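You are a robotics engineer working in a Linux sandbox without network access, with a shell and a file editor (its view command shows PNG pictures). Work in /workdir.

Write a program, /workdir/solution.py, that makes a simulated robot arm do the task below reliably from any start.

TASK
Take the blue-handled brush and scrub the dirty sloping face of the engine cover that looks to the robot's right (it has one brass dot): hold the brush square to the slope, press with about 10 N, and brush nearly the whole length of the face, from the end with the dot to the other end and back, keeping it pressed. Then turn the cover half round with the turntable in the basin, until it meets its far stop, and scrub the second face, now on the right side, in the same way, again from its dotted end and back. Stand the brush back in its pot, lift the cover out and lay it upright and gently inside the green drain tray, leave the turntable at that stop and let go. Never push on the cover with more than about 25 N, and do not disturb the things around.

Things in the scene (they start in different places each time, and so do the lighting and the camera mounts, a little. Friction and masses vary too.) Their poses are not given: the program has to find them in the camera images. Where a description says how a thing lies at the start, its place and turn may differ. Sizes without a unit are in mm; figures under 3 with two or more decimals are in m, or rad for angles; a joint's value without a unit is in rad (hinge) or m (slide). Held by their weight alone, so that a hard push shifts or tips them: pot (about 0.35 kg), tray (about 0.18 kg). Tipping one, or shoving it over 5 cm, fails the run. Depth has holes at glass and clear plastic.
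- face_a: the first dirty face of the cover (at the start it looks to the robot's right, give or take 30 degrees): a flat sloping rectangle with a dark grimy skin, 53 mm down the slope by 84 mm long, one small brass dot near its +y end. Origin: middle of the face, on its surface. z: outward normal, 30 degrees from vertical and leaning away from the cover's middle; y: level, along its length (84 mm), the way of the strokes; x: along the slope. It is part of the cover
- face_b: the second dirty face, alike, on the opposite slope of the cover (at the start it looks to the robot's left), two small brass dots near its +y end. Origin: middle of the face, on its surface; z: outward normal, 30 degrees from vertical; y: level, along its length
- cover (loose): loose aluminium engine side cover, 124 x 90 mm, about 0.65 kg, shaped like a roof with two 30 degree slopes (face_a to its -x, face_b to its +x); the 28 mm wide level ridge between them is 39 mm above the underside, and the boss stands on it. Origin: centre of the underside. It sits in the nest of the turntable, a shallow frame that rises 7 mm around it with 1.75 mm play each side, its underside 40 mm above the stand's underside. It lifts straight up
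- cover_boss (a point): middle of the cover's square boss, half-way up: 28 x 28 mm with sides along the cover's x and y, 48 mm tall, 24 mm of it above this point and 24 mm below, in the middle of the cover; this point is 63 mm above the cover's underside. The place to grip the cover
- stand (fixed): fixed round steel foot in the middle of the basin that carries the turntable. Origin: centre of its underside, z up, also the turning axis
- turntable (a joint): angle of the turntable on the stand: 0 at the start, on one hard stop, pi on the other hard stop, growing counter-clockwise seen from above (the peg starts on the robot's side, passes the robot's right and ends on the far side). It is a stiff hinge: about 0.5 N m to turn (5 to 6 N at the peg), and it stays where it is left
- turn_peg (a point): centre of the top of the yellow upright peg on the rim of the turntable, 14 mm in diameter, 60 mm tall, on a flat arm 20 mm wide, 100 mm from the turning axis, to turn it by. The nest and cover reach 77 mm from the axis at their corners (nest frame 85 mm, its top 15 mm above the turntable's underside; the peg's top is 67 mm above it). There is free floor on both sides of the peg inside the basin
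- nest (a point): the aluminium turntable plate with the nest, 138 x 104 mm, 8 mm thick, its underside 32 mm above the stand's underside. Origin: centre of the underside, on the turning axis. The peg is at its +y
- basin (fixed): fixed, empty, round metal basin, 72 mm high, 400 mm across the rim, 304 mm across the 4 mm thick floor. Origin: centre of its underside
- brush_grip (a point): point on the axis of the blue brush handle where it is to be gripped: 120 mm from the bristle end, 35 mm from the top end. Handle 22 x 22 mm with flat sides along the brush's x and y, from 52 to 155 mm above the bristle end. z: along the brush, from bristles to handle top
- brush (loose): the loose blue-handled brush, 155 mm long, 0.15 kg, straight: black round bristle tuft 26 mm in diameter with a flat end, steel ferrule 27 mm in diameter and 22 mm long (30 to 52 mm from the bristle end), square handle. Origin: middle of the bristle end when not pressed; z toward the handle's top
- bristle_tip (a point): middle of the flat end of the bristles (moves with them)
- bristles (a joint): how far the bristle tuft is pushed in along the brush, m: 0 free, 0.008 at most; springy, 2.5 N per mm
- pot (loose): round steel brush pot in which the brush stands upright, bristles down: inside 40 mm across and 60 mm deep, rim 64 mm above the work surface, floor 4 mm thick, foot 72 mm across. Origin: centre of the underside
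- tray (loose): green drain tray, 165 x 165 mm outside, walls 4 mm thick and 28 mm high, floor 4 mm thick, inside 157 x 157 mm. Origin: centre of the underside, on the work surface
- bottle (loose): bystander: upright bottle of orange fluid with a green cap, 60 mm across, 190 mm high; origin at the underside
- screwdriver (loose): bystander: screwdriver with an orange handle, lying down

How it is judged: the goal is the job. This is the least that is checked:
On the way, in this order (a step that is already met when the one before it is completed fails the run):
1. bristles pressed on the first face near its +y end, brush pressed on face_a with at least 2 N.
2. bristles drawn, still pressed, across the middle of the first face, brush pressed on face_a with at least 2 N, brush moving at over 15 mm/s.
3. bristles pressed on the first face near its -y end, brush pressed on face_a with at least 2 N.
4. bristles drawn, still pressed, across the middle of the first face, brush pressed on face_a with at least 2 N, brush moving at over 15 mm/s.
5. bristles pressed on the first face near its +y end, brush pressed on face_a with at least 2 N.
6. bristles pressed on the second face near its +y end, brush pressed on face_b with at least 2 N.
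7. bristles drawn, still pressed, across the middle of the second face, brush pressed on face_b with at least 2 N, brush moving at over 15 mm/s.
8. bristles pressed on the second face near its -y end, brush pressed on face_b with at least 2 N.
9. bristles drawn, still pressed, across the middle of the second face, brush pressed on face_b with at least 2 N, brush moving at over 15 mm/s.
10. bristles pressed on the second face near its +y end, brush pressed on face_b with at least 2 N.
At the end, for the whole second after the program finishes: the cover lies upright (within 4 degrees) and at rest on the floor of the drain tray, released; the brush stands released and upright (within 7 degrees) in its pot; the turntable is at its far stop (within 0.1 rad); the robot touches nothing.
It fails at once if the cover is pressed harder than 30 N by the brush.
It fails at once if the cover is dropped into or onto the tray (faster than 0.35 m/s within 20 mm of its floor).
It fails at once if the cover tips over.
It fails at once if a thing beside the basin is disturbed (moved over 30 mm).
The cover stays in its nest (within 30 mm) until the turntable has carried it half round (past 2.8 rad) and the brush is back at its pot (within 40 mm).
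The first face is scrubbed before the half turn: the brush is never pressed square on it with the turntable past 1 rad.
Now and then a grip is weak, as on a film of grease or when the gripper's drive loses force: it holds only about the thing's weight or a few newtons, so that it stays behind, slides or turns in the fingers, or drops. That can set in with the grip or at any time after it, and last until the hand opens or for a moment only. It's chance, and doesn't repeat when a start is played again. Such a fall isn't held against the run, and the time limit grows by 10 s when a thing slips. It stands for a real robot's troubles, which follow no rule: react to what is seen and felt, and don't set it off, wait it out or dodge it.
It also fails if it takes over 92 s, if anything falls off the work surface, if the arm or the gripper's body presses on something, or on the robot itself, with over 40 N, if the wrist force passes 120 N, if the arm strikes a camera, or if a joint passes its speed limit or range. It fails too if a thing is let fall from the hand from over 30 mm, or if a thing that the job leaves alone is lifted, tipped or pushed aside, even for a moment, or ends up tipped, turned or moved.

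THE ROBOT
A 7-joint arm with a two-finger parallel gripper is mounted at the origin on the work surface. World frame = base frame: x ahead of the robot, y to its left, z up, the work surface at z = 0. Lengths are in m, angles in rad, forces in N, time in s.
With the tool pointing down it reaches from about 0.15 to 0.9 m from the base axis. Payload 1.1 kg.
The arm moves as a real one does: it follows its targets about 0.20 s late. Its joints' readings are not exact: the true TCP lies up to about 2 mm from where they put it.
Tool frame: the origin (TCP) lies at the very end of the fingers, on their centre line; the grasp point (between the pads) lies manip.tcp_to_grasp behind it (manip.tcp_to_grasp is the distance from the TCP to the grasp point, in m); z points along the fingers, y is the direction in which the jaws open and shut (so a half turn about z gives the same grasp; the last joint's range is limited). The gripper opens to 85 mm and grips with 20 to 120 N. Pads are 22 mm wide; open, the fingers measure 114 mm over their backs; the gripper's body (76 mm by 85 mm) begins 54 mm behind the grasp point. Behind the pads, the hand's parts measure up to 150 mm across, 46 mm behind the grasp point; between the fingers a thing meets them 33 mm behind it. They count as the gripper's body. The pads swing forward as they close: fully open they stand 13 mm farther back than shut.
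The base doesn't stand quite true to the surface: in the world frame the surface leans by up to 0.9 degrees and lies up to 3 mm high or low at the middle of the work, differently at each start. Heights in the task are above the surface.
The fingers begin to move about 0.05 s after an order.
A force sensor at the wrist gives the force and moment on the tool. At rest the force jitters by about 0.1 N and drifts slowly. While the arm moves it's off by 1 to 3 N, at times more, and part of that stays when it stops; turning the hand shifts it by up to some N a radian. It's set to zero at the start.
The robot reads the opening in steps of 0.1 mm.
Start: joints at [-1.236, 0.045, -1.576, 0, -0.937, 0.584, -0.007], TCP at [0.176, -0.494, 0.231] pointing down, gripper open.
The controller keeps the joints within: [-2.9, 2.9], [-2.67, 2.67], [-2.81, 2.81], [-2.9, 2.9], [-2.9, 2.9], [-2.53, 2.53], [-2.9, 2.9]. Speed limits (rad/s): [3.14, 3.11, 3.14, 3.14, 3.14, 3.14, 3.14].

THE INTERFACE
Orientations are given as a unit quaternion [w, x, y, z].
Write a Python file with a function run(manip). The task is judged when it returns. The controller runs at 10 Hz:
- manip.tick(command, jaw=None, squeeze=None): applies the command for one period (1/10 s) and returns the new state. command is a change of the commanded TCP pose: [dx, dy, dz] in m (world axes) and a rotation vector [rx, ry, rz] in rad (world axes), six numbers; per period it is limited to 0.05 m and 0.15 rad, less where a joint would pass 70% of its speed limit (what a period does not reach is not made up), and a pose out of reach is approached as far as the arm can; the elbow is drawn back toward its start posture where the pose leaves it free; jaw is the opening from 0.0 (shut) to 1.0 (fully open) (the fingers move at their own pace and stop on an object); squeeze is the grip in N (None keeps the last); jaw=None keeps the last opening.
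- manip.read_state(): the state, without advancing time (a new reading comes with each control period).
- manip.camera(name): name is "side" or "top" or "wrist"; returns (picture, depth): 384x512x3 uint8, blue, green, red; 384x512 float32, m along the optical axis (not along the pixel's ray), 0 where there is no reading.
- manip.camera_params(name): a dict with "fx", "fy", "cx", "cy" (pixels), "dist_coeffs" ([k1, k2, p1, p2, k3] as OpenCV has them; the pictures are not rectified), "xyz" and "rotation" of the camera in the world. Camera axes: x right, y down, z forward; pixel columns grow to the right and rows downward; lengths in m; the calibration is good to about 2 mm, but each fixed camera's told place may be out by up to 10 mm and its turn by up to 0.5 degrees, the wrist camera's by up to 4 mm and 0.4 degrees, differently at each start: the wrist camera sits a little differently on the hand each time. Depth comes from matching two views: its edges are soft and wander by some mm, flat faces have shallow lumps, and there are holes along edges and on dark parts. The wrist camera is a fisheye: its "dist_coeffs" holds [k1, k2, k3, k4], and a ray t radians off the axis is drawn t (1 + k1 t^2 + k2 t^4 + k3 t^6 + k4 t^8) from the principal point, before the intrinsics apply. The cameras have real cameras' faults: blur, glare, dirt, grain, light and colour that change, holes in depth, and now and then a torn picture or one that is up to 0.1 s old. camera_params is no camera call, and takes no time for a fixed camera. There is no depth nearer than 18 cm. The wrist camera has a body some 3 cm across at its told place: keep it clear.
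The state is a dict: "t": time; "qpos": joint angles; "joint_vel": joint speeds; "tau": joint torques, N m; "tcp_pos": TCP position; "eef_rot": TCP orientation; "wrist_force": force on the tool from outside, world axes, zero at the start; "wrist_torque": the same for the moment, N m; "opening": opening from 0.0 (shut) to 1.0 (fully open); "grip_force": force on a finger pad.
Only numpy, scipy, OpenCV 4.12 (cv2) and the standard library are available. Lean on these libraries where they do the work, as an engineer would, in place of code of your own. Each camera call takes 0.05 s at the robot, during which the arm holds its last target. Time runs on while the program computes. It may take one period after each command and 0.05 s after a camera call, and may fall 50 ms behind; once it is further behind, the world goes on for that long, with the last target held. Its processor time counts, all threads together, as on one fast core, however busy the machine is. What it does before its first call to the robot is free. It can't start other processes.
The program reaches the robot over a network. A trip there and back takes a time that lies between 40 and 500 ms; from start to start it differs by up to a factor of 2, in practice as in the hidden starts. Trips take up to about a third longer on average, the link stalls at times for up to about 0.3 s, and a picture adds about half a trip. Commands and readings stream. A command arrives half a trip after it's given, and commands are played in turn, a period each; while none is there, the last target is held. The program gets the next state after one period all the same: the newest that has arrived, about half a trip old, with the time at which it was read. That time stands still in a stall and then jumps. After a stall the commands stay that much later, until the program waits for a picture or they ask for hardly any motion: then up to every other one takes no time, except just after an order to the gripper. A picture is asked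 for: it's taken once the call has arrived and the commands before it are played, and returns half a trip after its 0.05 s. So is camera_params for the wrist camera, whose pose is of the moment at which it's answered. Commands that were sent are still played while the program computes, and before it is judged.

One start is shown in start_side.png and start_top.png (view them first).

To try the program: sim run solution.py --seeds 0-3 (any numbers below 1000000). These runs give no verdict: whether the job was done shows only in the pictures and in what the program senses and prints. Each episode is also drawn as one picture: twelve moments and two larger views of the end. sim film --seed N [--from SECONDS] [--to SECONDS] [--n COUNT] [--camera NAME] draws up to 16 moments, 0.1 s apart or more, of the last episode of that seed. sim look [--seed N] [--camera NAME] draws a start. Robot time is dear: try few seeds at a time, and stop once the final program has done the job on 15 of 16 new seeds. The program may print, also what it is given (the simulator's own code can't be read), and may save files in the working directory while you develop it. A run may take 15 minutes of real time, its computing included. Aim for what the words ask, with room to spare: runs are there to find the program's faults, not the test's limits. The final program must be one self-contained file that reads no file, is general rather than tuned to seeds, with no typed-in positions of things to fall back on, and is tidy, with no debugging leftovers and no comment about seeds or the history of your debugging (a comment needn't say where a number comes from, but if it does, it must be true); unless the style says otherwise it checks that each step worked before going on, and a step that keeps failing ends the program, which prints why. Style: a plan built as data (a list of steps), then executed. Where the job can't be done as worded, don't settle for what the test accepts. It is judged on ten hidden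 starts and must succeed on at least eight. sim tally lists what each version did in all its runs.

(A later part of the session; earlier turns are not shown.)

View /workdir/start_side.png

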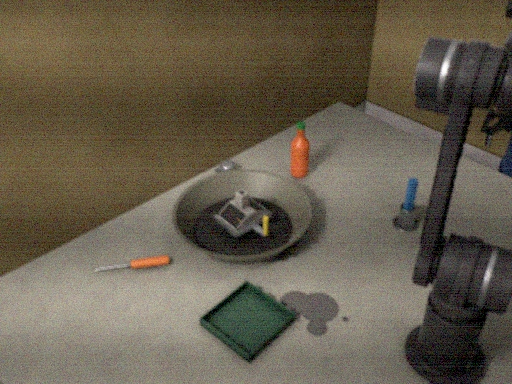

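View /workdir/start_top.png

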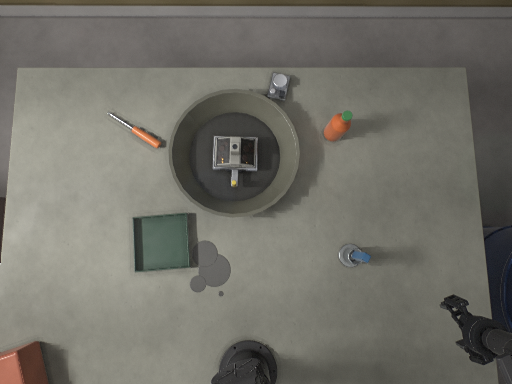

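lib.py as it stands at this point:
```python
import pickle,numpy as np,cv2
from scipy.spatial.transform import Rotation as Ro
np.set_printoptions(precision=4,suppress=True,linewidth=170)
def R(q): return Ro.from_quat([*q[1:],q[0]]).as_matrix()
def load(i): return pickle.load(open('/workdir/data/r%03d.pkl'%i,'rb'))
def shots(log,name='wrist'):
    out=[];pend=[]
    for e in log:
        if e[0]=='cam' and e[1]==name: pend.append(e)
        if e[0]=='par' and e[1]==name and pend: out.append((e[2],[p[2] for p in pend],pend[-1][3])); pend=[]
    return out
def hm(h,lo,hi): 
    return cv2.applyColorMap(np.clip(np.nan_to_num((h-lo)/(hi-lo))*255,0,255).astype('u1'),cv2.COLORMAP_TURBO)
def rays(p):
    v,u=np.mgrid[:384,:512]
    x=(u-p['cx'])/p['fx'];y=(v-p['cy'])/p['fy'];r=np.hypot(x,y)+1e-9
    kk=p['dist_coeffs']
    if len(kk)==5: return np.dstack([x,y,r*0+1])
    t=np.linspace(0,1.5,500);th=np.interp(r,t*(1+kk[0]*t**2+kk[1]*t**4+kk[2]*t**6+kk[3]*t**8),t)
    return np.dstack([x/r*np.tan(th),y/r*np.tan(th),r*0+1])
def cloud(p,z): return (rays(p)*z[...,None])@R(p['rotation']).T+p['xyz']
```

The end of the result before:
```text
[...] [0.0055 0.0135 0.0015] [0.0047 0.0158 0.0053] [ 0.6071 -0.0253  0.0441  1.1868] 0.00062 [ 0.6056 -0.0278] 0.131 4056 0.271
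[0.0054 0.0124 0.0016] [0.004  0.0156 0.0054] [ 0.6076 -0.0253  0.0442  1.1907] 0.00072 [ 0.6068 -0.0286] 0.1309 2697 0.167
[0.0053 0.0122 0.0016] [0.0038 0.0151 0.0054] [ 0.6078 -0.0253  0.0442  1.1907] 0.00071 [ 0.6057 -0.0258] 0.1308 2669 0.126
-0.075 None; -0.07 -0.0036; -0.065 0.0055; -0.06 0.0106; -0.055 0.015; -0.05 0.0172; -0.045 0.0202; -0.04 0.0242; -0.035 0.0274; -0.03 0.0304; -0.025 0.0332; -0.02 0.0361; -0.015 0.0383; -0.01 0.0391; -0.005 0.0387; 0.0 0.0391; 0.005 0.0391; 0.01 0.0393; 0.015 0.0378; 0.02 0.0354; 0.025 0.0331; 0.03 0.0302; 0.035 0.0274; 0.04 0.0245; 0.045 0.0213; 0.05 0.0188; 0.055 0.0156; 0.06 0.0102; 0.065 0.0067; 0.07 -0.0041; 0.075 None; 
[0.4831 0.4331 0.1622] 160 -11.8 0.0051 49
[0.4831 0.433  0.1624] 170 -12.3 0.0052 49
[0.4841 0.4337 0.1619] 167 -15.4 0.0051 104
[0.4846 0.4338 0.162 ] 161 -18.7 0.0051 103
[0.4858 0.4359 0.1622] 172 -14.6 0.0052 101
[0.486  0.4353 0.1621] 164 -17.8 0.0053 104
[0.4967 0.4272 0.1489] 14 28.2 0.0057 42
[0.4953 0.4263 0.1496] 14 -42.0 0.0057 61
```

```bash
cd /workdir; cat > v3.py <<'E'
from lib import *
L=load(0); p=L[0][1]['tcp_pos'].copy(); Rc=R(L[0][1]['eef_rot'])
k=0
for e in L:
    if e[0]=='tick':
        p=p+e[1][:3]; Rc=Ro.from_rotvec(e[1][3:]).as_matrix()@Rc; s=e[4]; k+=1
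        if 8<k<90: print('%.2f'%s['t'],(e[1][:3]*1e3).round(0),((s['tcp_pos']-p)*1e3).round(1),(Ro.from_matrix(R(s['eef_rot'])@Rc.T).as_rotvec()).round(3),s['wrist_force'].round(1),s['wrist_torque'].round(2))
E
python3 v3.py
```

```text
1.31 [ 5.  6. -0.] [-4.8 -5.9  0. ] [0.    0.    0.004] [ 0.1 -0.1  0.2] [-0.01 -0.   -0.  ]
1.41 [10. 12. -0.] [-13.8 -17.3   0.1] [-0.    -0.     0.009] [-0.3 -0.8 -0.1] [-0.02  0.02 -0.01]
1.51 [15. 18. -0.] [-24.  -30.5   0.3] [-0.    -0.     0.015] [-0.5 -0.9 -0.4] [-0.02  0.02  0.01]
1.61 [15. 18. -0.] [-29.7 -37.3   0.3] [-0.   -0.    0.02] [ 0.1 -0.6  0. ] [-0.03  0.03 -0.  ]
1.71 [15. 18. -0.] [-31.8 -40.2   0.6] [-0.    -0.     0.023] [ 0.1 -0.5 -0.7] [-0.03  0.01  0.  ]
1.81 [15. 18. -0.] [-32.5 -41.4   0.9] [-0.001 -0.     0.025] [ 0.4 -0.2 -0.7] [ 0.   -0.01  0.02]
1.91 [15. 18. -0.] [-32.7 -41.7   1. ] [-0.001 -0.     0.026] [-0.7 -0.4  0.9] [0.01 0.01 0.01]
2.01 [15. 18. -0.] [-32.7 -41.9   1. ] [-0.001 -0.     0.026] [-1.1  0.2 -0.5] [-0.   -0.01  0.01]
2.11 [15. 18. -0.] [-32.7 -41.9   1. ] [-0.001 -0.     0.026] [ 0.2 -0.7 -0.8] [ 0.01 -0.01 -0.  ]
2.21 [15. 18. -0.] [-32.7 -41.9   1. ] [-0.001 -0.     0.026] [-0.2  0.7 -0.3] [ 0.01  0.01 -0.01]
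2.31 [15. 18. -0.] [-32.7 -41.9   1. ] [-0.001 -0.     0.026] [ 0.3 -0.1  0.1] [ 0.   -0.01  0.  ]
2.41 [15. 18. -0.] [-32.7 -41.9   1. ] [-0.001 -0.     0.026] [-0.6  0.3  0.1] [ 0.03 -0.01 -0.  ]
2.51 [15. 18. -0.] [-32.7 -41.9   1. ] [-0.001 -0.     0.027] [ 0.2 -0.2  0.2] [0.01 0.01 0.01]
2.61 [15. 18. -0.] [-32.7 -41.9   1. ] [-0.001 -0.     0.027] [-0.2  0.1 -0.2] [ 0.    0.01 -0.  ]
2.71 [15. 18. -0.] [-32.7 -41.9   1. ] [-0.001 -0.     0.027] [-0.2  0.4 -0.5] [-0.01  0.   -0.  ]
2.81 [15. 18. -0.] [-33.1 -41.6   1. ] [-0.001 -0.     0.027] [-0.5 -0.5 -0.7] [0.01 0.   0.01]
2.91 [15. 18. -0.] [-34.4 -40.7   0.9] [-0.001 -0.     0.027] [-0.6  0.1 -0.4] [ 0.   -0.   -0.01]
3.01 [15. 18. -0.] [-35.8 -40.    0.3] [0.    0.001 0.027] [-0.5 -0.5 -0.1] [ 0.01  0.01 -0.  ]
3.11 [15. 18. -0.] [-35.7 -40.2   0.2] [-0.     0.     0.027] [0.1 0.  0.1] [-0.    0.01 -0.02]
3.21 [15. 18. -0.] [-35.5 -40.5   0.3] [-0.001 -0.001  0.027] [-0.2 -0.9 -0.1] [ 0.01 -0.02  0.01]
3.31 [15. 18. -0.] [-35.6 -40.6   0.3] [-0.001 -0.001  0.027] [ 0.3 -1.2  0.3] [0.   0.   0.01]
3.41 [15. 18. -0.] [-35.7 -40.7   0.4] [-0.    -0.     0.027] [-0.3  0.1  0.4] [0.   0.01 0.01]
3.51 [15. 18. -0.] [-35.8 -40.8   0.4] [-0.    -0.     0.027] [0.4 0.  0.5] [ 0. -0.  0.]
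3.61 [15. 18. -0.] [-35.9 -40.8   0.5] [-0.    -0.     0.027] [-0.4 -0.5  0.1] [0.01 0.   0.  ]
3.71 [15. 18. -0.] [-36.  -40.9   0.6] [-0.    -0.     0.027] [-0.2 -0.5  0.2] [-0.    0.    0.02]
3.81 [15. 18. -0.] [-36.  -41.    0.6] [-0.    -0.     0.027] [-0.4  0.6  0.4] [ 0.  0. -0.]
3.91 [15. 18. -0.] [-36.1 -41.1   0.7] [-0.    -0.     0.027] [-0.1  0.4  0.7] [ 0.  0. -0.]
4.01 [15. 18. -0.] [-36.1 -41.1   0.7] [-0.     0.     0.027] [ 0.8  0.3 -0.4] [ 0.03  0.02 -0.01]
4.11 [15. 18. -0.] [-36.2 -41.2   0.8] [0.    0.    0.027] [-0.3 -0.2  0.2] [-0.01  0.02  0.01]
4.21 [15. 18. -0.] [-36.2 -41.3   0.9] [0.    0.    0.027] [-0.3  0.3  0.3] [-0.   -0.01 -0.01]
4.31 [10. 12. -0.] [-31.4 -35.4   1. ] [0.    0.    0.023] [ 0.2 -0.2 -0. ] [ 0.02 -0.01 -0.01]
4.41 [ 5.  6. -0.] [-22.7 -24.9   0.9] [0.    0.    0.017] [-0.4  0.1 -0. ] [ 0.02 -0.01 -0.01]
4.51 [0. 0. 0.] [-12.3 -12.1   0.6] [0.    0.001 0.01 ] [-0.7  0.6  0.6] [ 0.03 -0.01  0.  ]
4.61 [0. 0. 0.] [-5.5 -4.6  0.6] [0.    0.    0.005] [ 0.5 -0.4  0.3] [ 0.03 -0.04  0.  ]
4.71 [0. 0. 0.] [-2.5 -1.7  0.6] [0.    0.    0.002] [ 0.1 -0.4  0.3] [ 0.02  0.   -0.01]
4.81 [0. 0. 0.] [-1.3 -1.1  0.8] [-0.  0.  0.] [ 0.3  0.2 -0.4] [0.01 0.01 0.01]
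4.91 [0. 0. 0.] [-0.7 -1.   0.9] [-0.001  0.    -0.001] [ 0.1 -0.2 -0.1] [ 0.02 -0.01 -0.01]
5.01 [0. 0. 0.] [-0.3 -0.8  0.9] [-0.001 -0.    -0.001] [ 0.2 -0.4 -0.2] [-0.01  0.   -0.01]
5.11 [0. 0. 0.] [-0.1 -0.7  0.8] [-0.001  0.    -0.001] [ 0.2 -0.4 -0.2] [ 0.01 -0.01  0.  ]
5.21 [0. 0. 0.] [-0.  -0.6  0.8] [-0.001  0.    -0.   ] [-0.  -0.4  0.2] [0.   0.01 0.  ]
5.58 [ 0.  0. -6.] [ 0.1 -0.4  6.2] [-0.001  0.    -0.   ] [-0.3 -0.1  0.4] [ 0.01 -0.   -0.  ]
5.68 [  0.   0. -11.] [ 0.4 -0.4 17.1] [-0.001 -0.    -0.   ] [-0.  -0.5  0.2] [ 0.   -0.    0.02]
5.78 [  0.   0. -17.] [ 1.8 -0.3 31.1] [-0.001 -0.003  0.   ] [0.  0.1 1.4] [-0.01 -0.    0.01]
5.88 [  0.   0. -11.] [ 2.  -0.3 31.9] [-0.001 -0.004  0.   ] [ 0.5 -0.9  0.5] [ 0. -0. -0.]
5.98 [ 0.  0. -6.] [ 0.6 -0.4 23. ] [-0.001 -0.     0.   ] [ 0.  -0.2 -0.3] [ 0.02 -0.01  0.01]
6.08 [0. 0. 0.] [-0.4 -0.5 10.9] [-0.002  0.003 -0.   ] [-0.5 -0.3 -0.5] [0.01 0.01 0.01]
6.18 [0. 0. 0.] [-0.6 -0.5  4.2] [-0.002  0.003 -0.   ] [-0.2  0.2 -0.4] [-0.01  0.   -0.01]
6.28 [0. 0. 0.] [-0.1 -0.4  2. ] [-0.002  0.001 -0.   ] [ 0.1 -0.4 -0.3] [0.02 0.01 0.  ]
6.38 [0. 0. 0.] [ 0.3 -0.4  1.6] [-0.001 -0.    -0.   ] [ 0.1 -0.4 -0. ] [0.02 0.02 0.01]
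6.48 [0. 0. 0.] [ 0.3 -0.4  1.4] [-0.001 -0.001  0.   ] [ 0.1 -0.4 -0. ] [0.   0.01 0.01]
6.58 [0. 0. 0.] [ 0.3 -0.4  1.2] [-0.001 -0.001  0.   ] [ 0.1 -0.5 -0.2] [-0.01  0.01  0.01]
6.68 [0. 0. 0.] [ 0.2 -0.4  1.1] [-0.001 -0.001  0.   ] [-0.2 -0.3 -0.2] [-0.   -0.01 -0.01]
6.78 [0. 0. 0.] [ 0.2 -0.4  1. ] [-0.001 -0.     0.   ] [-0.  -0.7 -0.2] [ 0.01 -0.01  0.01]
7.16 [-1. -1.  0.] [1.3 0.7 0.7] [-0.001 -0.    -0.029] [-0.3 -0.3 -0. ] [ 0.02 -0.   -0.01]
7.26 [-2. -2.  0.] [3.2 2.9 0.2] [-0.002  0.    -0.08 ] [-0.1 -0.4  0.2] [ 0.    0.   -0.01]
7.36 [-3. -3.  0.] [ 5.6  6.2 -1.2] [-0.002  0.002 -0.138] [-0.   0.3  0.4] [ 0.   -0.   -0.02]
7.46 [-3. -3.  0.] [ 7.1  8.5 -2.9] [-0.002  0.004 -0.173] [ 0.1  0.  -0.2] [ 0.02 -0.   -0.01]
7.56 [-3. -3.  0.] [ 8.4  9.3 -3.1] [-0.002  0.002 -0.189] [ 0.4 -0.2  0.3] [ 0.   -0.01 -0.01]
7.66 [-3. -3.  0.] [ 8.8  9.5 -2.9] [-0.002  0.002 -0.196] [ 0.8 -0.2 -0. ] [ 0.   -0.    0.01]
7.76 [-3. -3.  0.] [ 8.9  9.6 -2.9] [-0.002  0.002 -0.198] [-0.8 -0.1 -0.2] [0.02 0.01 0.01]
7.86 [-3. -3.  0.] [ 8.9  9.5 -2.8] [-0.002  0.002 -0.199] [-0.7 -0.5  0.2] [-0.    0.01 -0.01]
7.96 [-3. -3.  0.] [ 8.9  9.5 -2.8] [-0.002  0.001 -0.2  ] [-0.2 -0.1  0.4] [ 0.  0. -0.]
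8.06 [-3. -3.  0.] [ 9.   9.5 -2.8] [-0.002  0.001 -0.2  ] [-0.1  0.2  0.7] [-0.01  0.01 -0.  ]
8.16 [-3. -3.  0.] [ 9.   9.4 -2.7] [-0.002  0.001 -0.2  ] [ 0.2 -0.2  0.2] [-0.    0.03 -0.  ]
8.26 [-3. -3.  0.] [ 9.   9.4 -2.7] [-0.002  0.001 -0.2  ] [ 0.1  0.1 -0.5] [-0.  0. -0.]
8.36 [-3. -3.  0.] [ 9.   9.3 -2.7] [-0.002  0.001 -0.2  ] [-0.4  0.  -0.1] [-0.01 -0.01 -0.  ]
8.46 [-3. -3.  0.] [ 9.   9.3 -2.7] [-0.002  0.001 -0.2  ] [ 1.  -0.2 -0.2] [0.01 0.01 0.  ]
8.56 [-3. -3.  0.] [ 9.   9.2 -2.6] [-0.002  0.001 -0.2  ] [ 0.2 -0.  -0.4] [-0.    0.01 -0.01]
8.66 [-3. -3.  0.] [ 9.   9.1 -2.6] [-0.002  0.001 -0.2  ] [ 0.5  0.3 -0.4] [-0.01 -0.01 -0.01]
8.76 [-3. -3.  0.] [ 9.   9.1 -2.6] [-0.002  0.001 -0.2  ] [ 0.3  0.1 -0.4] [ 0.01  0.   -0.01]
8.86 [-3. -3.  0.] [ 9.1  9.  -2.6] [-0.002  0.001 -0.2  ] [-0.2 -0.1  0. ] [ 0.   -0.02 -0.  ]
8.96 [-2. -2.  0.] [ 8.   7.8 -2.5] [-0.001  0.001 -0.171] [-0.5  0.1 -0.2] [-0.02  0.02  0.01]
9.06 [-1. -1.  0.] [ 5.9  5.8 -2.5] [-0.001  0.001 -0.121] [ 0.1 -0.2  0.4] [-0.01  0.01 -0.01]
9.16 [0. 0. 0.] [ 3.6  3.3 -2.4] [-0.001  0.001 -0.061] [ 0.2 -0.6 -0.5] [-0.    0.01 -0.  ]
9.26 [0. 0. 0.] [ 2.1  1.9 -2.4] [-0.001  0.001 -0.025] [ 0.3  0.3 -0.4] [-0.    0.01 -0.01]
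9.36 [0. 0. 0.] [ 1.1  1.  -2. ] [-0.001  0.001 -0.008] [0.2 0.2 0.2] [-0.01 -0.01 -0.  ]
9.46 [0. 0. 0.] [ 0.7  0.2 -1. ] [-0.001  0.    -0.002] [0.1 0.2 0.5] [0.01 0.01 0.01]
9.56 [0. 0. 0.] [ 0.5 -0.3 -0.1] [-0.002 -0.001 -0.   ] [-0.1 -0.3  0.2] [0.01 0.   0.  ]
9.66 [0. 0. 0.] [ 0.4 -0.7  0.3] [-0.002 -0.001  0.   ] [ 0.2 -0.1  0.4] [0.   0.01 0.  ]
9.76 [0. 0. 0.] [ 0.3 -0.8  0.5] [-0.002 -0.001  0.   ] [-0.2 -0.   0.2] [-0.01  0.02  0.  ]
9.86 [0. 0. 0.] [ 0.2 -0.9  0.6] [-0.002 -0.001  0.   ] [0.  0.1 0. ] [-0.02 -0.02 -0.  ]
```

```bash
cd /workdir; cat > solution.py <<'E'
"""Scrub both faces of the engine cover, then put the brush and the cover away."""
from collections import namedtuple

import cv2
import numpy as np
from scipy.optimize import least_squares
from scipy.spatial.transform import Rotation

cv2.setNumThreads(1)

PERIOD = 0.1
UP = np.array([0.0, 0.0, 1.0])
FULL_OPENING = 0.085

BRUSH_LENGTH, HANDLE_WIDTH, HANDLE_START, FERRULE_RADIUS = 0.155, 0.022, 0.052, 0.0135
POT_FLOOR, POT_RIM, POT_RIM_RADIUS = 0.004, 0.064, 0.022
COVER_SEAT, BOSS_TOP, BOSS_WIDTH = 0.044, 0.087, 0.028
FACE_OUT, FACE_UP, SLOPE = 0.037, 0.026, np.radians(30)
PEG_ORBIT, PEG_RADIUS = 0.100, 0.007
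TRAY_FLOOR = 0.004

BRUSH_GRIP = 0.127
BOSS_GRIP = 0.065
BRUSH_SQUEEZE, COVER_SQUEEZE = 100.0, 50.0
SCRUB_FORCE, BRISTLE_STIFFNESS = 10.0, 2500.0
HALF_STROKE, STROKE_SPEED = 0.031, 0.04
LOOK_HEIGHT = 0.235


class Fault(Exception):
    """A step did not work; the message says why."""


def require(condition, why):
    if not condition:
        raise Fault(why)


# ---------------------------------------------------------------- geometry

Frame = namedtuple("Frame", "pos rot")
norm = np.linalg.norm


def from_quat(q):
    return Rotation.from_quat(q, scalar_first=True).as_matrix()


def from_rotvec(v):
    return Rotation.from_rotvec(v).as_matrix()


def wrap(angle, period=2 * np.pi):
    return (angle + period / 2) % period - period / 2


def heading(v):
    return np.arctan2(v[1], v[0])


def lean_to(normal):
    """Rotation vector of the shortest turn from the vertical to a unit vector."""
    axis = np.cross(UP, normal)
    return axis / max(norm(axis), 1e-12) * np.arctan2(norm(axis), normal[2])


def upright(yaw, normal=UP):
    return from_rotvec(lean_to(normal)) @ from_rotvec(UP * yaw)


def pointing(yaw, normal=UP):
    """Tool orientation with the fingers pointing against the normal."""
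    return upright(yaw, normal) * [1, -1, -1]


def box_distance(q, centre, half):
    d = np.abs(q - centre) - half
    return norm(np.maximum(d, 0), axis=1) + np.minimum(d.max(axis=1), 0)


def cover_distance(q):
    roof = (np.abs(q[:, 0]) - 0.014) * np.sin(SLOPE) + (q[:, 2] - 0.039) * np.cos(SLOPE)
    body = np.maximum(box_distance(q, [0, 0, 0.0195], [0.062, 0.045, 0.0195]), roof)
    return np.minimum(body, box_distance(q, [0, 0, 0.063], [0.014, 0.014, 0.024]))


def turntable_distance(q):
    nest = box_distance(q, [0, 0, -0.0005], [0.069, 0.052, 0.0075])
    arm = box_distance(q, [0, 0.06, -0.004], [0.01, 0.05, 0.004])
    peg = np.maximum(np.hypot(q[:, 0], q[:, 1] - PEG_ORBIT) - PEG_RADIUS, np.abs(q[:, 2] - 0.029) - 0.03)
    return np.min([nest, arm, peg], axis=0)


def nested_cover_distance(q):
    return np.minimum(cover_distance(q), turntable_distance(q))


def tray_distance(q):
    return np.maximum(box_distance(q, [0, 0, 0.014], [0.0825, 0.0825, 0.014]),
                      -box_distance(q, [0, 0, 0.054], [0.0785, 0.0785, 0.05]))


def thin(points, count):
    return points[np.linspace(0, len(points) - 1, min(count, len(points))).astype(int)]


def fit_shape(points, distance, start, normal, yaws):
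    """Pose of a shape standing on a plane; returns position, yaw and the share of points on it."""
    level = from_rotvec(lean_to(normal))

    def residuals(x, pts):
        return distance((pts - x[:3]) @ level @ from_rotvec(UP * x[3]))

    few = thin(points, 300)
    yaw = min(yaws, key=lambda a: np.minimum(np.abs(residuals(np.r_[start, a], few)), 0.01).sum())
    x = np.r_[start, yaw]
    for pts, scale in ((few, 0.003), (thin(points, 1500), 0.001)):
        fit = least_squares(residuals, x, args=(pts,), loss="cauchy", f_scale=scale,
                            x_scale=[1, 1, 1, 20], ftol=1e-4, max_nfev=20)
        x = fit.x
    return x[:3], x[3], np.mean(np.abs(fit.fun) < 0.003)


# ---------------------------------------------------------------- the arm

class Arm:
    """Keeps the commanded pose and streams smooth paths."""

    def __init__(self, manip):
        self.manip = manip
        self.state = manip.read_state()
        self.fresh = True
        self.target = self.pose
        self.delay = 0.35
        self.watch = None

    @property
    def pose(self):
        return Frame(np.array(self.state["tcp_pos"]), from_quat(self.state["eef_rot"]))

    @property
    def force(self):
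        return np.array(self.state["wrist_force"])

    @property
    def gap(self):
        return self.state["opening"] * FULL_OPENING

    @property
    def yaw(self):
        return self.coordinates(self.target)[3]

    def step(self, pos=None, rot=None, **grip):
        goal = Frame(self.target.pos if pos is None else pos, self.target.rot if rot is None else rot)
        turn = Rotation.from_matrix(goal.rot @ self.target.rot.T).as_rotvec()
        state = self.manip.tick(np.r_[goal.pos - self.target.pos, turn], **grip)
        self.fresh = state["t"] > self.state["t"]
        self.state, self.target = state, goal
        if self.watch:
            self.watch()

    @staticmethod
    def coordinates(frame, point=np.zeros(3)):
        """Position of a tool point, yaw and lean: a line in these never winds the last joint round."""
        lean = lean_to(-frame.rot[:, 2])
        yaw = heading(from_rotvec(-lean) @ frame.rot[:, 0])
        return np.r_[frame.pos + frame.rot @ point, yaw, lean[:2]]

    def move(self, *frames, speed=0.35, point=np.zeros(3), each=None):
        """Pass through the frames, with rounded corners; the speed is that of the tool point."""
        knots = np.array([self.coordinates(f, point) for f in (self.target, *frames)])
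        legs = np.diff(knots, axis=0)
        spans = np.max([norm(legs[:, :3], axis=1) / speed, np.abs(legs[:, 3]) / 1.25,
                        norm(legs[:, 4:], axis=1) / 0.6], axis=0)
        times = np.r_[0, np.cumsum(spans + 1e-6)]
        clock = np.linspace(0, times[-1], int(np.ceil(times[-1] / PERIOD)) + 1)
        path = np.column_stack([np.interp(clock, times, column) for column in knots.T])
        padded = np.pad(path, ((1, 2), (0, 0)), mode="edge")
        for x in (padded[:-2] + padded[1:-1] + padded[2:]) / 3:
            rot = from_rotvec([x[4], x[5], 0]) @ pointing(x[3])
            self.step(x[:3] - rot @ point, rot)
            if each:
                each()

    def shift(self, offset, **options):
        self.move(Frame(self.target.pos + offset, self.target.rot), **options)

    def settle(self, still=0.006):
        """Wait until the hand has come to rest at its target."""
        for count in range(30):
            before, then = self.pose, self.state["t"]
            self.step()
            if self.fresh:
                now = self.pose
                drift = norm(now.pos - before.pos) + 0.05 * norm(now.rot - before.rot)
                error = norm(now.pos - self.target.pos) + 0.05 * norm(now.rot - self.target.rot)
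                if drift < still * (self.state["t"] - then) and (error < 0.003 or count > 10):
                    return error
        raise Fault("the arm does not come to rest")

    def go(self, *frames, **options):
        """A move through free space that ends at rest on the last frame."""
        for _ in range(3):
            self.move(*frames, **options)
            if self.settle() < 0.004:
                return
            self.target, frames = self.pose, frames[-1:]
        raise Fault("the arm cannot reach its target")

    def mean_force(self, count=3):
        readings = []
        while len(readings) < count:
            self.step()
            if self.fresh:
                readings.append(self.force)
        return np.mean(readings, axis=0)

    def feel(self, direction, reach, zero, threshold, speed, lead):
        """Advance until the force against the motion passes the threshold; say whether it did.

        The target never runs more than `lead` ahead of the last reading, so that the
        force stays bounded however late the readings come.
        """
        start, travel = self.target.pos, 0.0
        for _ in range(int(3 * reach / speed / PERIOD) + 20):
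            if (zero - self.force) @ direction > threshold:
                return True
            reached = (self.pose.pos - start) @ direction
            if reached > reach:
                break
            travel = max(travel, min(travel + speed * PERIOD, reached + lead))
            self.step(start + direction * travel)
        return False

    def set_gap(self, gap, squeeze=None):
        """Order the jaws and wait until they have stopped."""
        self.step(jaw=gap / FULL_OPENING, squeeze=squeeze)
        for count in range(30):
            before = self.gap
            self.step()
            if self.fresh and count * PERIOD > self.delay - 0.2 and abs(self.gap - before) < 0.0003:
                return


# ---------------------------------------------------------------- the cameras

class View:
    """A picture with its depth turned into world points."""

    def __init__(self, picture, depth, rays, camera):
        self.picture, self.camera = picture, camera
        self.valid = depth > 0
        self.points = (rays[self.valid] * depth[self.valid, None]) @ camera.rot.T.astype(np.float32) + camera.pos
        self.origin, self.normal, self.height = None, None, None

    def range_from(self, centre):
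        return np.hypot(self.points[:, 0] - centre[0], self.points[:, 1] - centre[1])

    def level(self, region):
        """Fit the work surface in the region; take heights from it and balance the colours on it."""
        near = region & (np.abs(self.points[:, 2]) < 0.035)
        require(near.sum() > 300, "the work surface is not in view")
        pts = thin(self.points[near], 3000)
        keep = np.abs(pts[:, 2] - np.median(pts[:, 2])) < 0.01
        design = np.c_[pts[:, :2], np.ones(len(pts))]
        for _ in range(4):
            self.plane = np.linalg.lstsq(design[keep], pts[keep, 2], rcond=None)[0]
            error = np.abs(pts[:, 2] - design @ self.plane)
            keep = error < 3.5 * np.median(error[keep]) + 1e-4
        self.normal = np.r_[-self.plane[:2], 1] / norm(np.r_[self.plane[:2], 1])
        self.height = self.points[:, 2] - self.points[:, :2] @ self.plane[:2] - self.plane[2]
        smooth = cv2.GaussianBlur(self.picture, (3, 3), 0).astype(np.float32) + 4
        self.colours = smooth / np.median(thin(smooth[self.valid][near], 3000), axis=0)

    def on_surface(self, xy):
        return np.r_[xy[:2], xy[:2] @ self.plane[:2] + self.plane[2]]

    def blue(self):
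        b, g, r = self.colours.transpose(2, 0, 1)
        return (b > 1.45 * r) & (b > 1.08 * g)

    def green(self):
        b, g, r = self.colours.transpose(2, 0, 1)
        return (g > 1.25 * r) & (g > 1.03 * b)

    def blobs(self, chosen):
        """Indices of the chosen points, split into patches of the picture, the largest first."""
        mask = np.zeros(self.valid.shape, np.uint8)
        mask[self.valid] = chosen
        _, labels = cv2.connectedComponents(cv2.dilate(mask, np.ones((3, 3), np.uint8)))
        labels = labels[self.valid] * chosen
        sizes = np.bincount(labels)[1:]
        return [np.flatnonzero(labels == i + 1) for i in np.argsort(-sizes)[:8] if sizes[i] >= 10]


def pixel_rays(params, shape):
    """For each pixel, the point of its ray at unit depth."""
    v, u = np.indices(shape)
    x, y = (u - params["cx"]) / params["fx"], (v - params["cy"]) / params["fy"]
    k = np.array(params["dist_coeffs"], float)
    if len(k) == 4:
        angle = np.linspace(0, 1.5, 600)
        drawn = angle * np.polyval([*k[::-1], 1], angle ** 2)
        radius = np.hypot(x, y) + 1e-9
        xy = np.dstack([x, y]) * (np.tan(np.interp(radius, drawn, angle)) / radius)[..., None]
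    else:
        xy = cv2.undistortPoints(np.dstack([x, y]).reshape(-1, 1, 2), np.eye(3), k).reshape(*shape, 2)
    return np.dstack([xy, np.ones(shape)]).astype(np.float32)


class Cameras:
    def __init__(self, arm):
        self.arm, self.manip = arm, arm.manip
        params = {name: self.manip.camera_params(name) for name in ("top", "wrist")}
        self.rays = {name: pixel_rays(p, (384, 512)) for name, p in params.items()}
        self.fixed, wrist = (Frame(np.array(p["xyz"]), from_quat(p["rotation"])) for p in params.values())
        tool = arm.pose
        self.mount = Frame((wrist.pos - tool.pos) @ tool.rot, tool.rot.T @ wrist.rot)

    def top(self):
        return View(*self.manip.camera("top"), self.rays["top"], self.fixed)

    def wrist(self):
        """A view from the hand, which must be at rest."""
        picture, depth = self.manip.camera("wrist")
        self.arm.state = self.manip.read_state()
        tool = self.arm.pose
        camera = Frame(tool.pos + tool.rot @ self.mount.pos, tool.rot @ self.mount.rot)
        return View(picture, depth, self.rays["wrist"], camera)

    def vantage(self, spot, yaw, height=LOOK_HEIGHT):
        """Tool pose that puts the wrist camera straight above the spot."""
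        rot = pointing(yaw)
        return Frame(np.r_[spot[:2] - (rot @ self.mount.pos)[:2], height], rot)

    def read(self, camera, finder, *args):
        """Apply a finder to a new view, and to further ones if a picture is spoilt."""
        for _ in range(2):
            try:
                return finder(camera(), *args)
            except Fault:
                pass
        return finder(camera(), *args)


# ---------------------------------------------------------------- finding things

def find_layout(view):
    """Rough places of the basin, the brush and the tray, from above."""
    reach = view.range_from([0, 0])
    work = (reach > 0.15) & (reach < 0.95) & (view.points[:, 0] > 0)
    view.level(work)
    h = view.height

    cell, size = 0.005, 400
    wall = np.round(view.points[work & (h > 0.045) & (h < 0.085), :2] / cell).astype(int) + size // 2
    plan = np.zeros((size, size), np.float32)
    plan[wall[:, 0], wall[:, 1]] = 1
    radius = np.hypot(*np.mgrid[-42:43, -42:43]) * cell
    ring = ((radius > 0.178) & (radius < 0.2)).astype(np.float32)
    score = cv2.filter2D(plan, -1, ring / ring.sum())
    require(score.max() > 0.4, "no basin in view")
    basin = (np.array(np.unravel_index(score.argmax(), score.shape)) - size // 2) * cell
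    outside = work & (view.range_from(basin) > 0.19)

    brush = None
    for blob in view.blobs(outside & view.blue()[view.valid] & (h > 0.07) & (h < 0.18)):
        middle = np.median(view.points[blob], axis=0)
        around = np.abs(view.range_from(middle) - 0.07) < 0.02
        if np.ptp(view.points[blob, :2], axis=0).max() < 0.09 and np.median(h[around]) > -0.02:
            brush = middle
            break
    require(brush is not None, "no brush in view")

    patches = view.blobs(outside & view.green()[view.valid] & (np.abs(h - 0.01) < 0.025))
    require(patches, "no tray in view")
    centre, sides, angle = cv2.minAreaRect(view.points[patches[0], :2].astype(np.float32))
    require(0.12 < min(sides) and max(sides) < 0.21, "the green patch is not the size of the tray")
    return basin, brush, np.array(centre), np.radians(angle)


def find_nested_cover(view, near):
    """Position, yaw and up direction of the cover on the turntable."""
    r = view.range_from(near)
    view.level((r > 0.22) & (r < 0.34))
    h = view.height
    boss = view.points[(r < 0.05) & (np.abs(h - COVER_SEAT - BOSS_TOP) < 0.006)]
    require(len(boss) > 20, "the cover's boss is not in view")
    start = np.median(boss, axis=0) - view.normal * BOSS_TOP
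    points = view.points[(view.range_from(start) < 0.12) & (h > 0.036) & (h < 0.138)]
    pos, yaw, share = fit_shape(points, nested_cover_distance, start, view.normal, np.radians(np.arange(0, 360, 5)))
    peg = pos + upright(yaw, view.normal) @ [0, PEG_ORBIT, 0.059]
    require(share > 0.8, "the cover does not match its shape")
    require(np.sum(norm(points - peg, axis=1) < 0.012) > 5, "the peg is not in view")
    print('   cover', pos.round(4), round(yaw, 4), round(share, 3))
    return pos, yaw, view.normal


def find_standing_brush(view, near):
    """Middle and yaw of the top of the handle."""
    r = view.range_from(near)
    view.level((r > 0.05) & (r < 0.2))
    points = view.points[(r < 0.05) & (np.abs(view.height - POT_FLOOR - BRUSH_LENGTH) < 0.012)]
    require(len(points) > 50, "no brush stands in the pot")
    points = points[points[:, 2] > np.median(points[:, 2]) - 0.004]
    top = points.mean(axis=0)
    spokes = (points[:, :2] - top[:2]) @ [1, 1j]
    require(0.007 < np.abs(spokes).mean() < 0.011, "the handle's top does not match its shape")
    print('   brush', top.round(4), len(points), np.abs(spokes).mean())
    return top, np.angle(-np.sum(spokes ** 4)) / 4


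def find_pot(view, near):
    """Middle of the floor of the empty pot."""
    r = view.range_from(near)
    view.level((r > 0.05) & (r < 0.2))
    rim = view.points[(r < 0.055) & (view.height > POT_RIM - 0.02) & (view.height < POT_RIM + 0.006), :2]
    require(len(rim) > 25, "the pot is not in view")
    fit = least_squares(lambda c: norm(rim - c, axis=1) - POT_RIM_RADIUS, rim.mean(axis=0),
                        loss="cauchy", f_scale=0.002)
    require(np.mean(np.abs(fit.fun) < 0.004) > 0.7, "the pot does not match its shape")
    print('   pot', fit.x.round(4), len(rim), norm(rim - fit.x, axis=1).mean())
    return view.on_surface(fit.x) + (POT_FLOOR * UP), view.normal


def find_tray(view, near, yaw):
    r = view.range_from(near)
    view.level((r > 0.125) & (r < 0.25))
    points = view.points[(r < 0.15) & view.green()[view.valid] & (np.abs(view.height - 0.014) < 0.02)]
    require(len(points) > 300, "the tray is not in view")
    pos, yaw, share = fit_shape(points, tray_distance, view.on_surface(near), view.normal, [yaw])
    require(share > 0.75, "the tray does not match its shape")
    print('   tray', near, pos.round(4), round(yaw, 4), round(share, 3))
    return pos, yaw, view.normal


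# ---------------------------------------------------------------- the job

class Job:
    def __init__(self, manip):
        self.arm = Arm(manip)
        self.cameras = Cameras(self.arm)
        self.pad_depth = manip.tcp_to_grasp

    def look(self, finder, *args):
        return self.cameras.read(self.cameras.wrist, finder, *args)

    def survey(self):
        self.basin, self.brush_spot, self.tray_spot, self.tray_yaw = self.cameras.read(self.cameras.top, find_layout)
        print(self.basin, self.brush_spot, self.tray_spot)

    def measure_cover(self):
        """See the cover with two turns of the hand: the disagreement is the camera's offset."""
        places, turns, yaws, normals = [], [], [], []
        for hand_yaw in (-1.4, 0.5):
            self.arm.go(self.cameras.vantage(self.basin, hand_yaw))
            pos, yaw, normal = self.look(find_nested_cover, self.basin)
            places.append(pos), turns.append(self.arm.pose.rot[:, :2]), yaws.append(yaw), normals.append(normal)
        offset = np.linalg.solve((turns[1] - turns[0])[:2], (places[0] - places[1])[:2])
        print('   offset', offset)
        require(norm(offset) < 0.01 and abs(wrap(yaws[1] - yaws[0])) < 0.04, "two views of the cover disagree")
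        self.cameras.mount.pos[:2] += offset
        self.axis = np.mean([p + t @ offset for p, t in zip(places, turns)], axis=0)
        self.start_yaw = yaws[0] + wrap(yaws[1] - yaws[0]) / 2
        self.normal = np.sum(normals, axis=0) / norm(np.sum(normals, axis=0))
        self.cover, self.turned = Frame(self.axis, upright(self.start_yaw, self.normal)), 0.0
        self.tray_spot = self.tray_spot + self.axis[:2] - self.basin
        self.brush_spot = self.brush_spot[:2] + self.axis[:2] - self.basin
        self.skew = wrap(self.start_yaw - np.pi / 2)

    def see_turntable(self, height):
        self.arm.go(self.cameras.vantage(self.axis, self.skew - np.pi / 2, height))
        pos, yaw, _ = self.look(find_nested_cover, self.axis)
        self.cover = Frame(pos, upright(yaw, self.normal))
        self.turned = wrap(yaw - self.start_yaw - np.pi / 2) + np.pi / 2
        print('   turned', self.turned)

    # -- the brush

    def holding(self, tip, yaw, normal=UP):
        """Tool pose that puts the bristle end at `tip`, with the brush along `normal`."""
        rot = pointing(yaw, normal) @ self.grip.rot.T
        return Frame(tip - rot @ self.grip.pos, rot)

    def tip(self):
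        return self.arm.target.pos + self.arm.target.rot @ self.grip.pos

    def take_brush(self):
        arm = self.arm
        arm.go(self.cameras.vantage(self.brush_spot, -0.3))
        top, yaw = self.look(find_standing_brush, self.brush_spot)
        self.brush_spot = top
        rot = pointing(wrap(yaw + 0.3, np.pi / 2) - 0.3, self.normal)
        grasp = top - self.normal * (BRUSH_LENGTH - BRUSH_GRIP + self.pad_depth)
        arm.step(jaw=0.055 / FULL_OPENING)
        arm.go(Frame(grasp + UP * 0.075, rot))
        arm.go(Frame(grasp, rot), speed=0.15)
        arm.set_gap(0.0, 30.0)
        require(abs(arm.gap - HANDLE_WIDTH) < 0.004, "the fingers did not close on the handle")
        arm.step(squeeze=BRUSH_SQUEEZE)
        self.grip = Frame(np.array([0, 0, BRUSH_GRIP - self.pad_depth]), np.eye(3))
        arm.go(Frame(grasp + self.normal * 0.09, rot), speed=0.15)
        self.cameras.wrist()

    def scrub(self, side):
        arm = self.arm
        pos, rot = self.cover
        along = rot[:, 1]
        normal = rot @ [side * np.sin(SLOPE), 0, np.cos(SLOPE)]
        start = pos + rot @ [side * FACE_OUT, HALF_STROKE, FACE_UP]
        yaw = heading(normal)
        above = np.r_[(start + normal * 0.05)[:2], pos[2] + BOSS_TOP + 0.02]
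        point = self.grip.pos
        arm.move(self.holding(above, yaw, normal), point=point)
        arm.go(self.holding(start + normal * 0.008, yaw, normal), speed=0.12, point=point)
        self.cameras.wrist()
        zero = arm.mean_force(2)
        require(arm.feel(-normal, 0.02, zero, 3.0, 0.012, 0.004), "the brush does not meet the face")
        print('   touch', (arm.pose.pos + arm.pose.rot @ point - start) @ normal)
        base, depth = arm.target.pos, 0.0

        def press(travel):
            nonlocal depth
            force = (arm.force - zero) @ normal
            if arm.fresh:
                depth += 0.06 / arm.delay * (SCRUB_FORCE - force) / BRISTLE_STIFFNESS
            depth = np.clip(depth, -0.005, 0.008)
            arm.step(base - normal * depth - along * travel)
            return force

        print('   F', np.round([press(0) for _ in range(10)], 1))
        count = int(round(2 * HALF_STROKE / STROKE_SPEED / PERIOD))
        out = np.r_[np.linspace(0, 2 * HALF_STROKE, count + 1)[1:], np.full(4, 2 * HALF_STROKE)]
        print('   F', np.round([press(y) for y in np.r_[out, 2 * HALF_STROKE - out]], 1))
        arm.move(self.holding(start + normal * 0.04, yaw, normal), self.holding(above + UP * 0.01, yaw, normal), speed=0.15, point=point)
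        self.see_turntable(pos[2] + BOSS_TOP + 0.025 + point[2])

    def turn(self):
        arm = self.arm
        if self.turned > np.pi - 0.03:
            return

        def pusher(turned, behind=0.0, height=0.010):
            rot = upright(self.start_yaw + turned, self.normal)
            tip = self.axis + rot @ [PEG_RADIUS + FERRULE_RADIUS + behind, PEG_ORBIT, height]
            return self.holding(tip, max(self.skew - np.pi + turned, -2.3), self.normal)

        point = self.grip.pos
        arm.move(pusher(self.turned, 0.012, BOSS_TOP + 0.02), point=point)
        arm.go(pusher(self.turned, 0.012), speed=0.15, point=point)
        zero = arm.mean_force(2)
        arm.move(pusher(self.turned), speed=0.03, point=point)
        F = []
        arm.move(*[pusher(a) for a in np.linspace(self.turned, np.pi - 0.05, 40)], speed=0.08, point=point, each=lambda: F.append(norm(arm.force - zero)))
        print('   F', np.round(F, 1))
        arm.settle(0.015)
        ahead = -upright(self.start_yaw + np.pi, self.normal)[:, 0]
        print('   drag', (zero - arm.force) @ ahead)
        stopped = arm.feel(ahead, 0.015, zero, 11.0, 0.008, 0.003)
        print('   stop', stopped, (arm.pose.pos - pusher(np.pi).pos) @ ahead, (zero - arm.force) @ ahead)
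        arm.move(pusher(np.pi, 0.01), speed=0.1, point=point)
        arm.move(pusher(np.pi, 0.012, BOSS_TOP + 0.03), speed=0.25, point=point)
        self.see_turntable(self.axis[2] + BOSS_TOP + 0.025 + point[2])
        require(self.turned > np.pi - 0.05, "the turntable is not at its far stop")

    def return_brush(self):
        arm = self.arm
        yaw = -0.6
        arm.go(self.cameras.vantage(self.brush_spot, yaw, 0.125 + self.grip.pos[2]))
        floor, normal = self.look(find_pot, self.brush_spot)
        arm.go(self.holding(floor + normal * (POT_RIM + 0.008), yaw, normal), speed=0.2)
        zero = arm.mean_force(2)
        arm.move(self.holding(floor + normal * 0.008, yaw, normal), speed=0.06)
        require(arm.feel(-normal, 0.02, zero, 2.0, 0.012, 0.004), "the brush does not meet the pot's floor")
        arm.set_gap(0.055)
        arm.move(Frame(np.r_[arm.target.pos[:2], 0.2], arm.target.rot), speed=0.2)
        arm.go(self.cameras.vantage(floor, yaw))
        top, _ = self.look(find_standing_brush, floor)
        print('   lean', top - floor)

    # -- the cover

    def take_cover(self):
        arm = self.arm
        self.see_turntable(LOOK_HEIGHT - 0.02)
        pos, rot = self.cover
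        self.cover_yaw = wrap(heading(rot[:, 1]), np.pi) if self.skew > 0 else wrap(heading(rot[:, 1]), np.pi)
        tool = pointing(self.skew + self.turned - np.pi - np.pi / 2, self.normal)
        self.hang = BOSS_GRIP - self.pad_depth
        grasp = pos + self.normal * self.hang
        arm.move(Frame(grasp + UP * 0.07, tool))
        arm.go(Frame(grasp, tool), speed=0.12)
        self.unloaded = arm.mean_force(2)
        arm.set_gap(0.0, 30.0)
        print('   grasp', arm.gap, arm.force - self.unloaded)
        arm.step(squeeze=COVER_SQUEEZE)
        arm.go(Frame(grasp + self.normal * 0.02, tool), speed=0.05)
        print('   weight', arm.mean_force(2) - self.unloaded)
        self.cameras.wrist()
        arm.move(Frame(grasp + self.normal * 0.08, tool), speed=0.2)

    def lay_cover(self):
        arm = self.arm
        yaw = arm.yaw + wrap(self.tray_yaw - arm.yaw, np.pi / 2)
        height = arm.target.pos[2]
        spot = self.tray_spot - pointing(yaw)[:2, 0] * 0.03
        arm.go(Frame(np.r_[spot, height], pointing(yaw)), speed=0.3)
        pos, tray_yaw, normal = self.look(find_tray, self.tray_spot, self.tray_yaw)
        rot = pointing(yaw + wrap(tray_yaw - yaw, np.pi / 2), normal)
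        rest = pos + normal * (TRAY_FLOOR + self.hang)
        arm.move(Frame(rest + normal * 0.08, rot), speed=0.15)
        arm.go(Frame(rest + normal * 0.008, rot), speed=0.08)
        loaded = arm.mean_force(2)
        require(arm.feel(-normal, 0.02, loaded, 4.0, 0.01, 0.003), "the cover does not meet the tray's floor")
        print('   touch', (arm.pose.pos - rest) @ normal)
        arm.set_gap(0.06)
        arm.move(Frame(rest + normal * 0.09, rot), speed=0.15)
        arm.go(self.cameras.vantage(pos, yaw, 0.19))
        self.cameras.wrist()


Step = namedtuple("Step", "name action args")

PLAN = [
    Step("survey the table", Job.survey, ()),
    Step("measure the cover", Job.measure_cover, ()),
    Step("take the brush", Job.take_brush, ()),
    Step("scrub the first face", Job.scrub, (-1,)),
    Step("turn the cover", Job.turn, ()),
    Step("scrub the second face", Job.scrub, (1,)),
    Step("keep the turntable at its stop", Job.turn, ()),
    Step("stand the brush in its pot", Job.return_brush, ()),
    Step("take the cover", Job.take_cover, ()),
    Step("lay the cover in the tray", Job.lay_cover, ()),
]


def run(manip):
    job = Job(manip)
    for step in PLAN:
        try:
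            step.action(job, *step.args)
        except Fault as fault:
            print(f"stopped: could not {step.name}: {fault}")
            return
        print(f"{job.arm.state['t']:5.1f} s  done: {step.name}")
E
cat > go.sh <<'E'
cat solution.py rec.py > p.py; sim run p.py --seeds $1
E
cat > t1.py <<'E'
from lib import *
import solution as S,time
L=load(0)
p=[e for e in L if e[0]=='par'][0][2]; im,z=[e for e in L if e[0]=='cam'][0][2]
t=time.time();ry=S.pixel_rays(p,z.shape);print(time.time()-t)
t=time.time();print(S.find_layout(S.View(im,z,ry,S.Frame(p['xyz'],R(p['rotation'])))),time.time()-t)
sh=shots(L); ry=S.pixel_rays(sh[0][0],z.shape)
def V(k,j=0):
    p,ims,s=sh[k]; return S.View(*ims[j],ry,S.Frame(p['xyz'],R(p['rotation'])))
for k in (1,2,3,4,5):
    t=time.time();S.find_nested_cover(V(k),np.array([.61,-.02]));print(time.time()-t)
print(S.find_standing_brush(V(6),np.array([.49,.43])))
print(S.find_tray(V(10),np.array([.49,-.378]),-0.15))
E
python3 t1.py
```

```text
0.06171131134033203
(array([ 0.62 , -0.025]), array([0.4964, 0.4358, 0.1531]), array([ 0.4871, -0.3732]), np.float64(1.3814771317491803)) 0.17247915267944336
   cover [ 0.6026 -0.0174  0.0437] 1.1835 0.972
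0.17176556587219238
   cover [ 0.603  -0.0179  0.0433] 1.1839 0.983
0.12603163719177246
   cover [ 0.6004 -0.0222  0.0438] 1.177 0.98
0.15096259117126465
   cover [ 0.6069 -0.0256  0.0441] 1.19 0.978
0.13874053955078125
   cover [ 0.6073 -0.0255  0.0442] 1.1876 0.967
0.14300799369812012
   brush [0.4831 0.4332 0.1621] 164 0.007271418233802604
(array([0.4831, 0.4332, 0.1621]), np.float64(-0.22491857082836902))
   tray [ 0.49  -0.378] [ 0.4896 -0.3735 -0.0032] -0.1798 0.995
(array([ 0.4896, -0.3735, -0.0032]), np.float64(-0.17980519697172437), array([-0.0045, -0.0124,  0.9999]))
```

```bash
cd /workdir; sed -i 's/require(0.007 < np.abs/require(0.0055 < np.abs/' solution.py; sh go.sh 2
```

```text
seed 2: ran (45.57 s, 0.07 s of it while the program computed)
  peaks (forces smoothed over 0.04 s; joint_speed as a share of its limit): {'wrist_N': 13.89, 'joint_speed': 0.42}
  printed:
    [ 0.62  -0.025] [0.49530757 0.43219443 0.14768795] [ 0.48721701 -0.37232792]
      0.0 s  done: survey the table
       cover [ 0.6022 -0.0177  0.0436] 1.1841 0.972
       cover [ 0.6018 -0.0241  0.0443] 1.179 0.978
       offset [ 0.00367613 -0.00149137]
      5.7 s  done: measure the cover
       brush [0.4836 0.4365 0.1618] 151 0.00692390504097145
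     12.7 s  done: take the brush
       touch 0.0002490990202058944
       F [3.6 5.3 6.7 7.6 7.7 8.4 8.4 9.1 9.2 9.4]
       F [ 9.5  9.9 11.9 14.4 14.3 14.1 14.6 13.7 12.9 12.4 12.4 12.2 12.  11.7
     11.2 11.5 11.2 11.2 10.5 10.5 10.4 10.4 10.4 10.3  9.9 10.1  9.9 10.
     10.9 10.3  9.9 10.2  9.5  9.7 10.  10.1 10.4  9.7 10.2  9.7]
       cover [ 0.6062 -0.0195  0.0437] 1.1966 0.94
       turned 0.015069786302121857
     24.9 s  done: scrub the first face
       F [0.4 3.2 6.2 5.8 5.5 5.5 6.  5.6 6.  5.5 5.6 5.  5.2 5.1 5.2 5.3 5.5 4.7
     5.9 5.7 5.7 5.5 6.2 5.3 5.1 5.3 5.6 5.4 5.1 5.2 5.3 5.2 5.  5.3 5.4 4.5
     6.  5.  4.9 5.2 5.1 4.8]
       drag 4.547283880950595
       stop False -0.008620435719197168 4.61512190733612
       cover [ 0.6038 -0.0226  0.0437] 4.236 0.943
       turned 3.05446089205949
    stopped: could not turn the cover: the turntable is not at its far stop
    log 1
seed 2 drawn, picture: /workdir/pics/film_3_2.png
1 run
```

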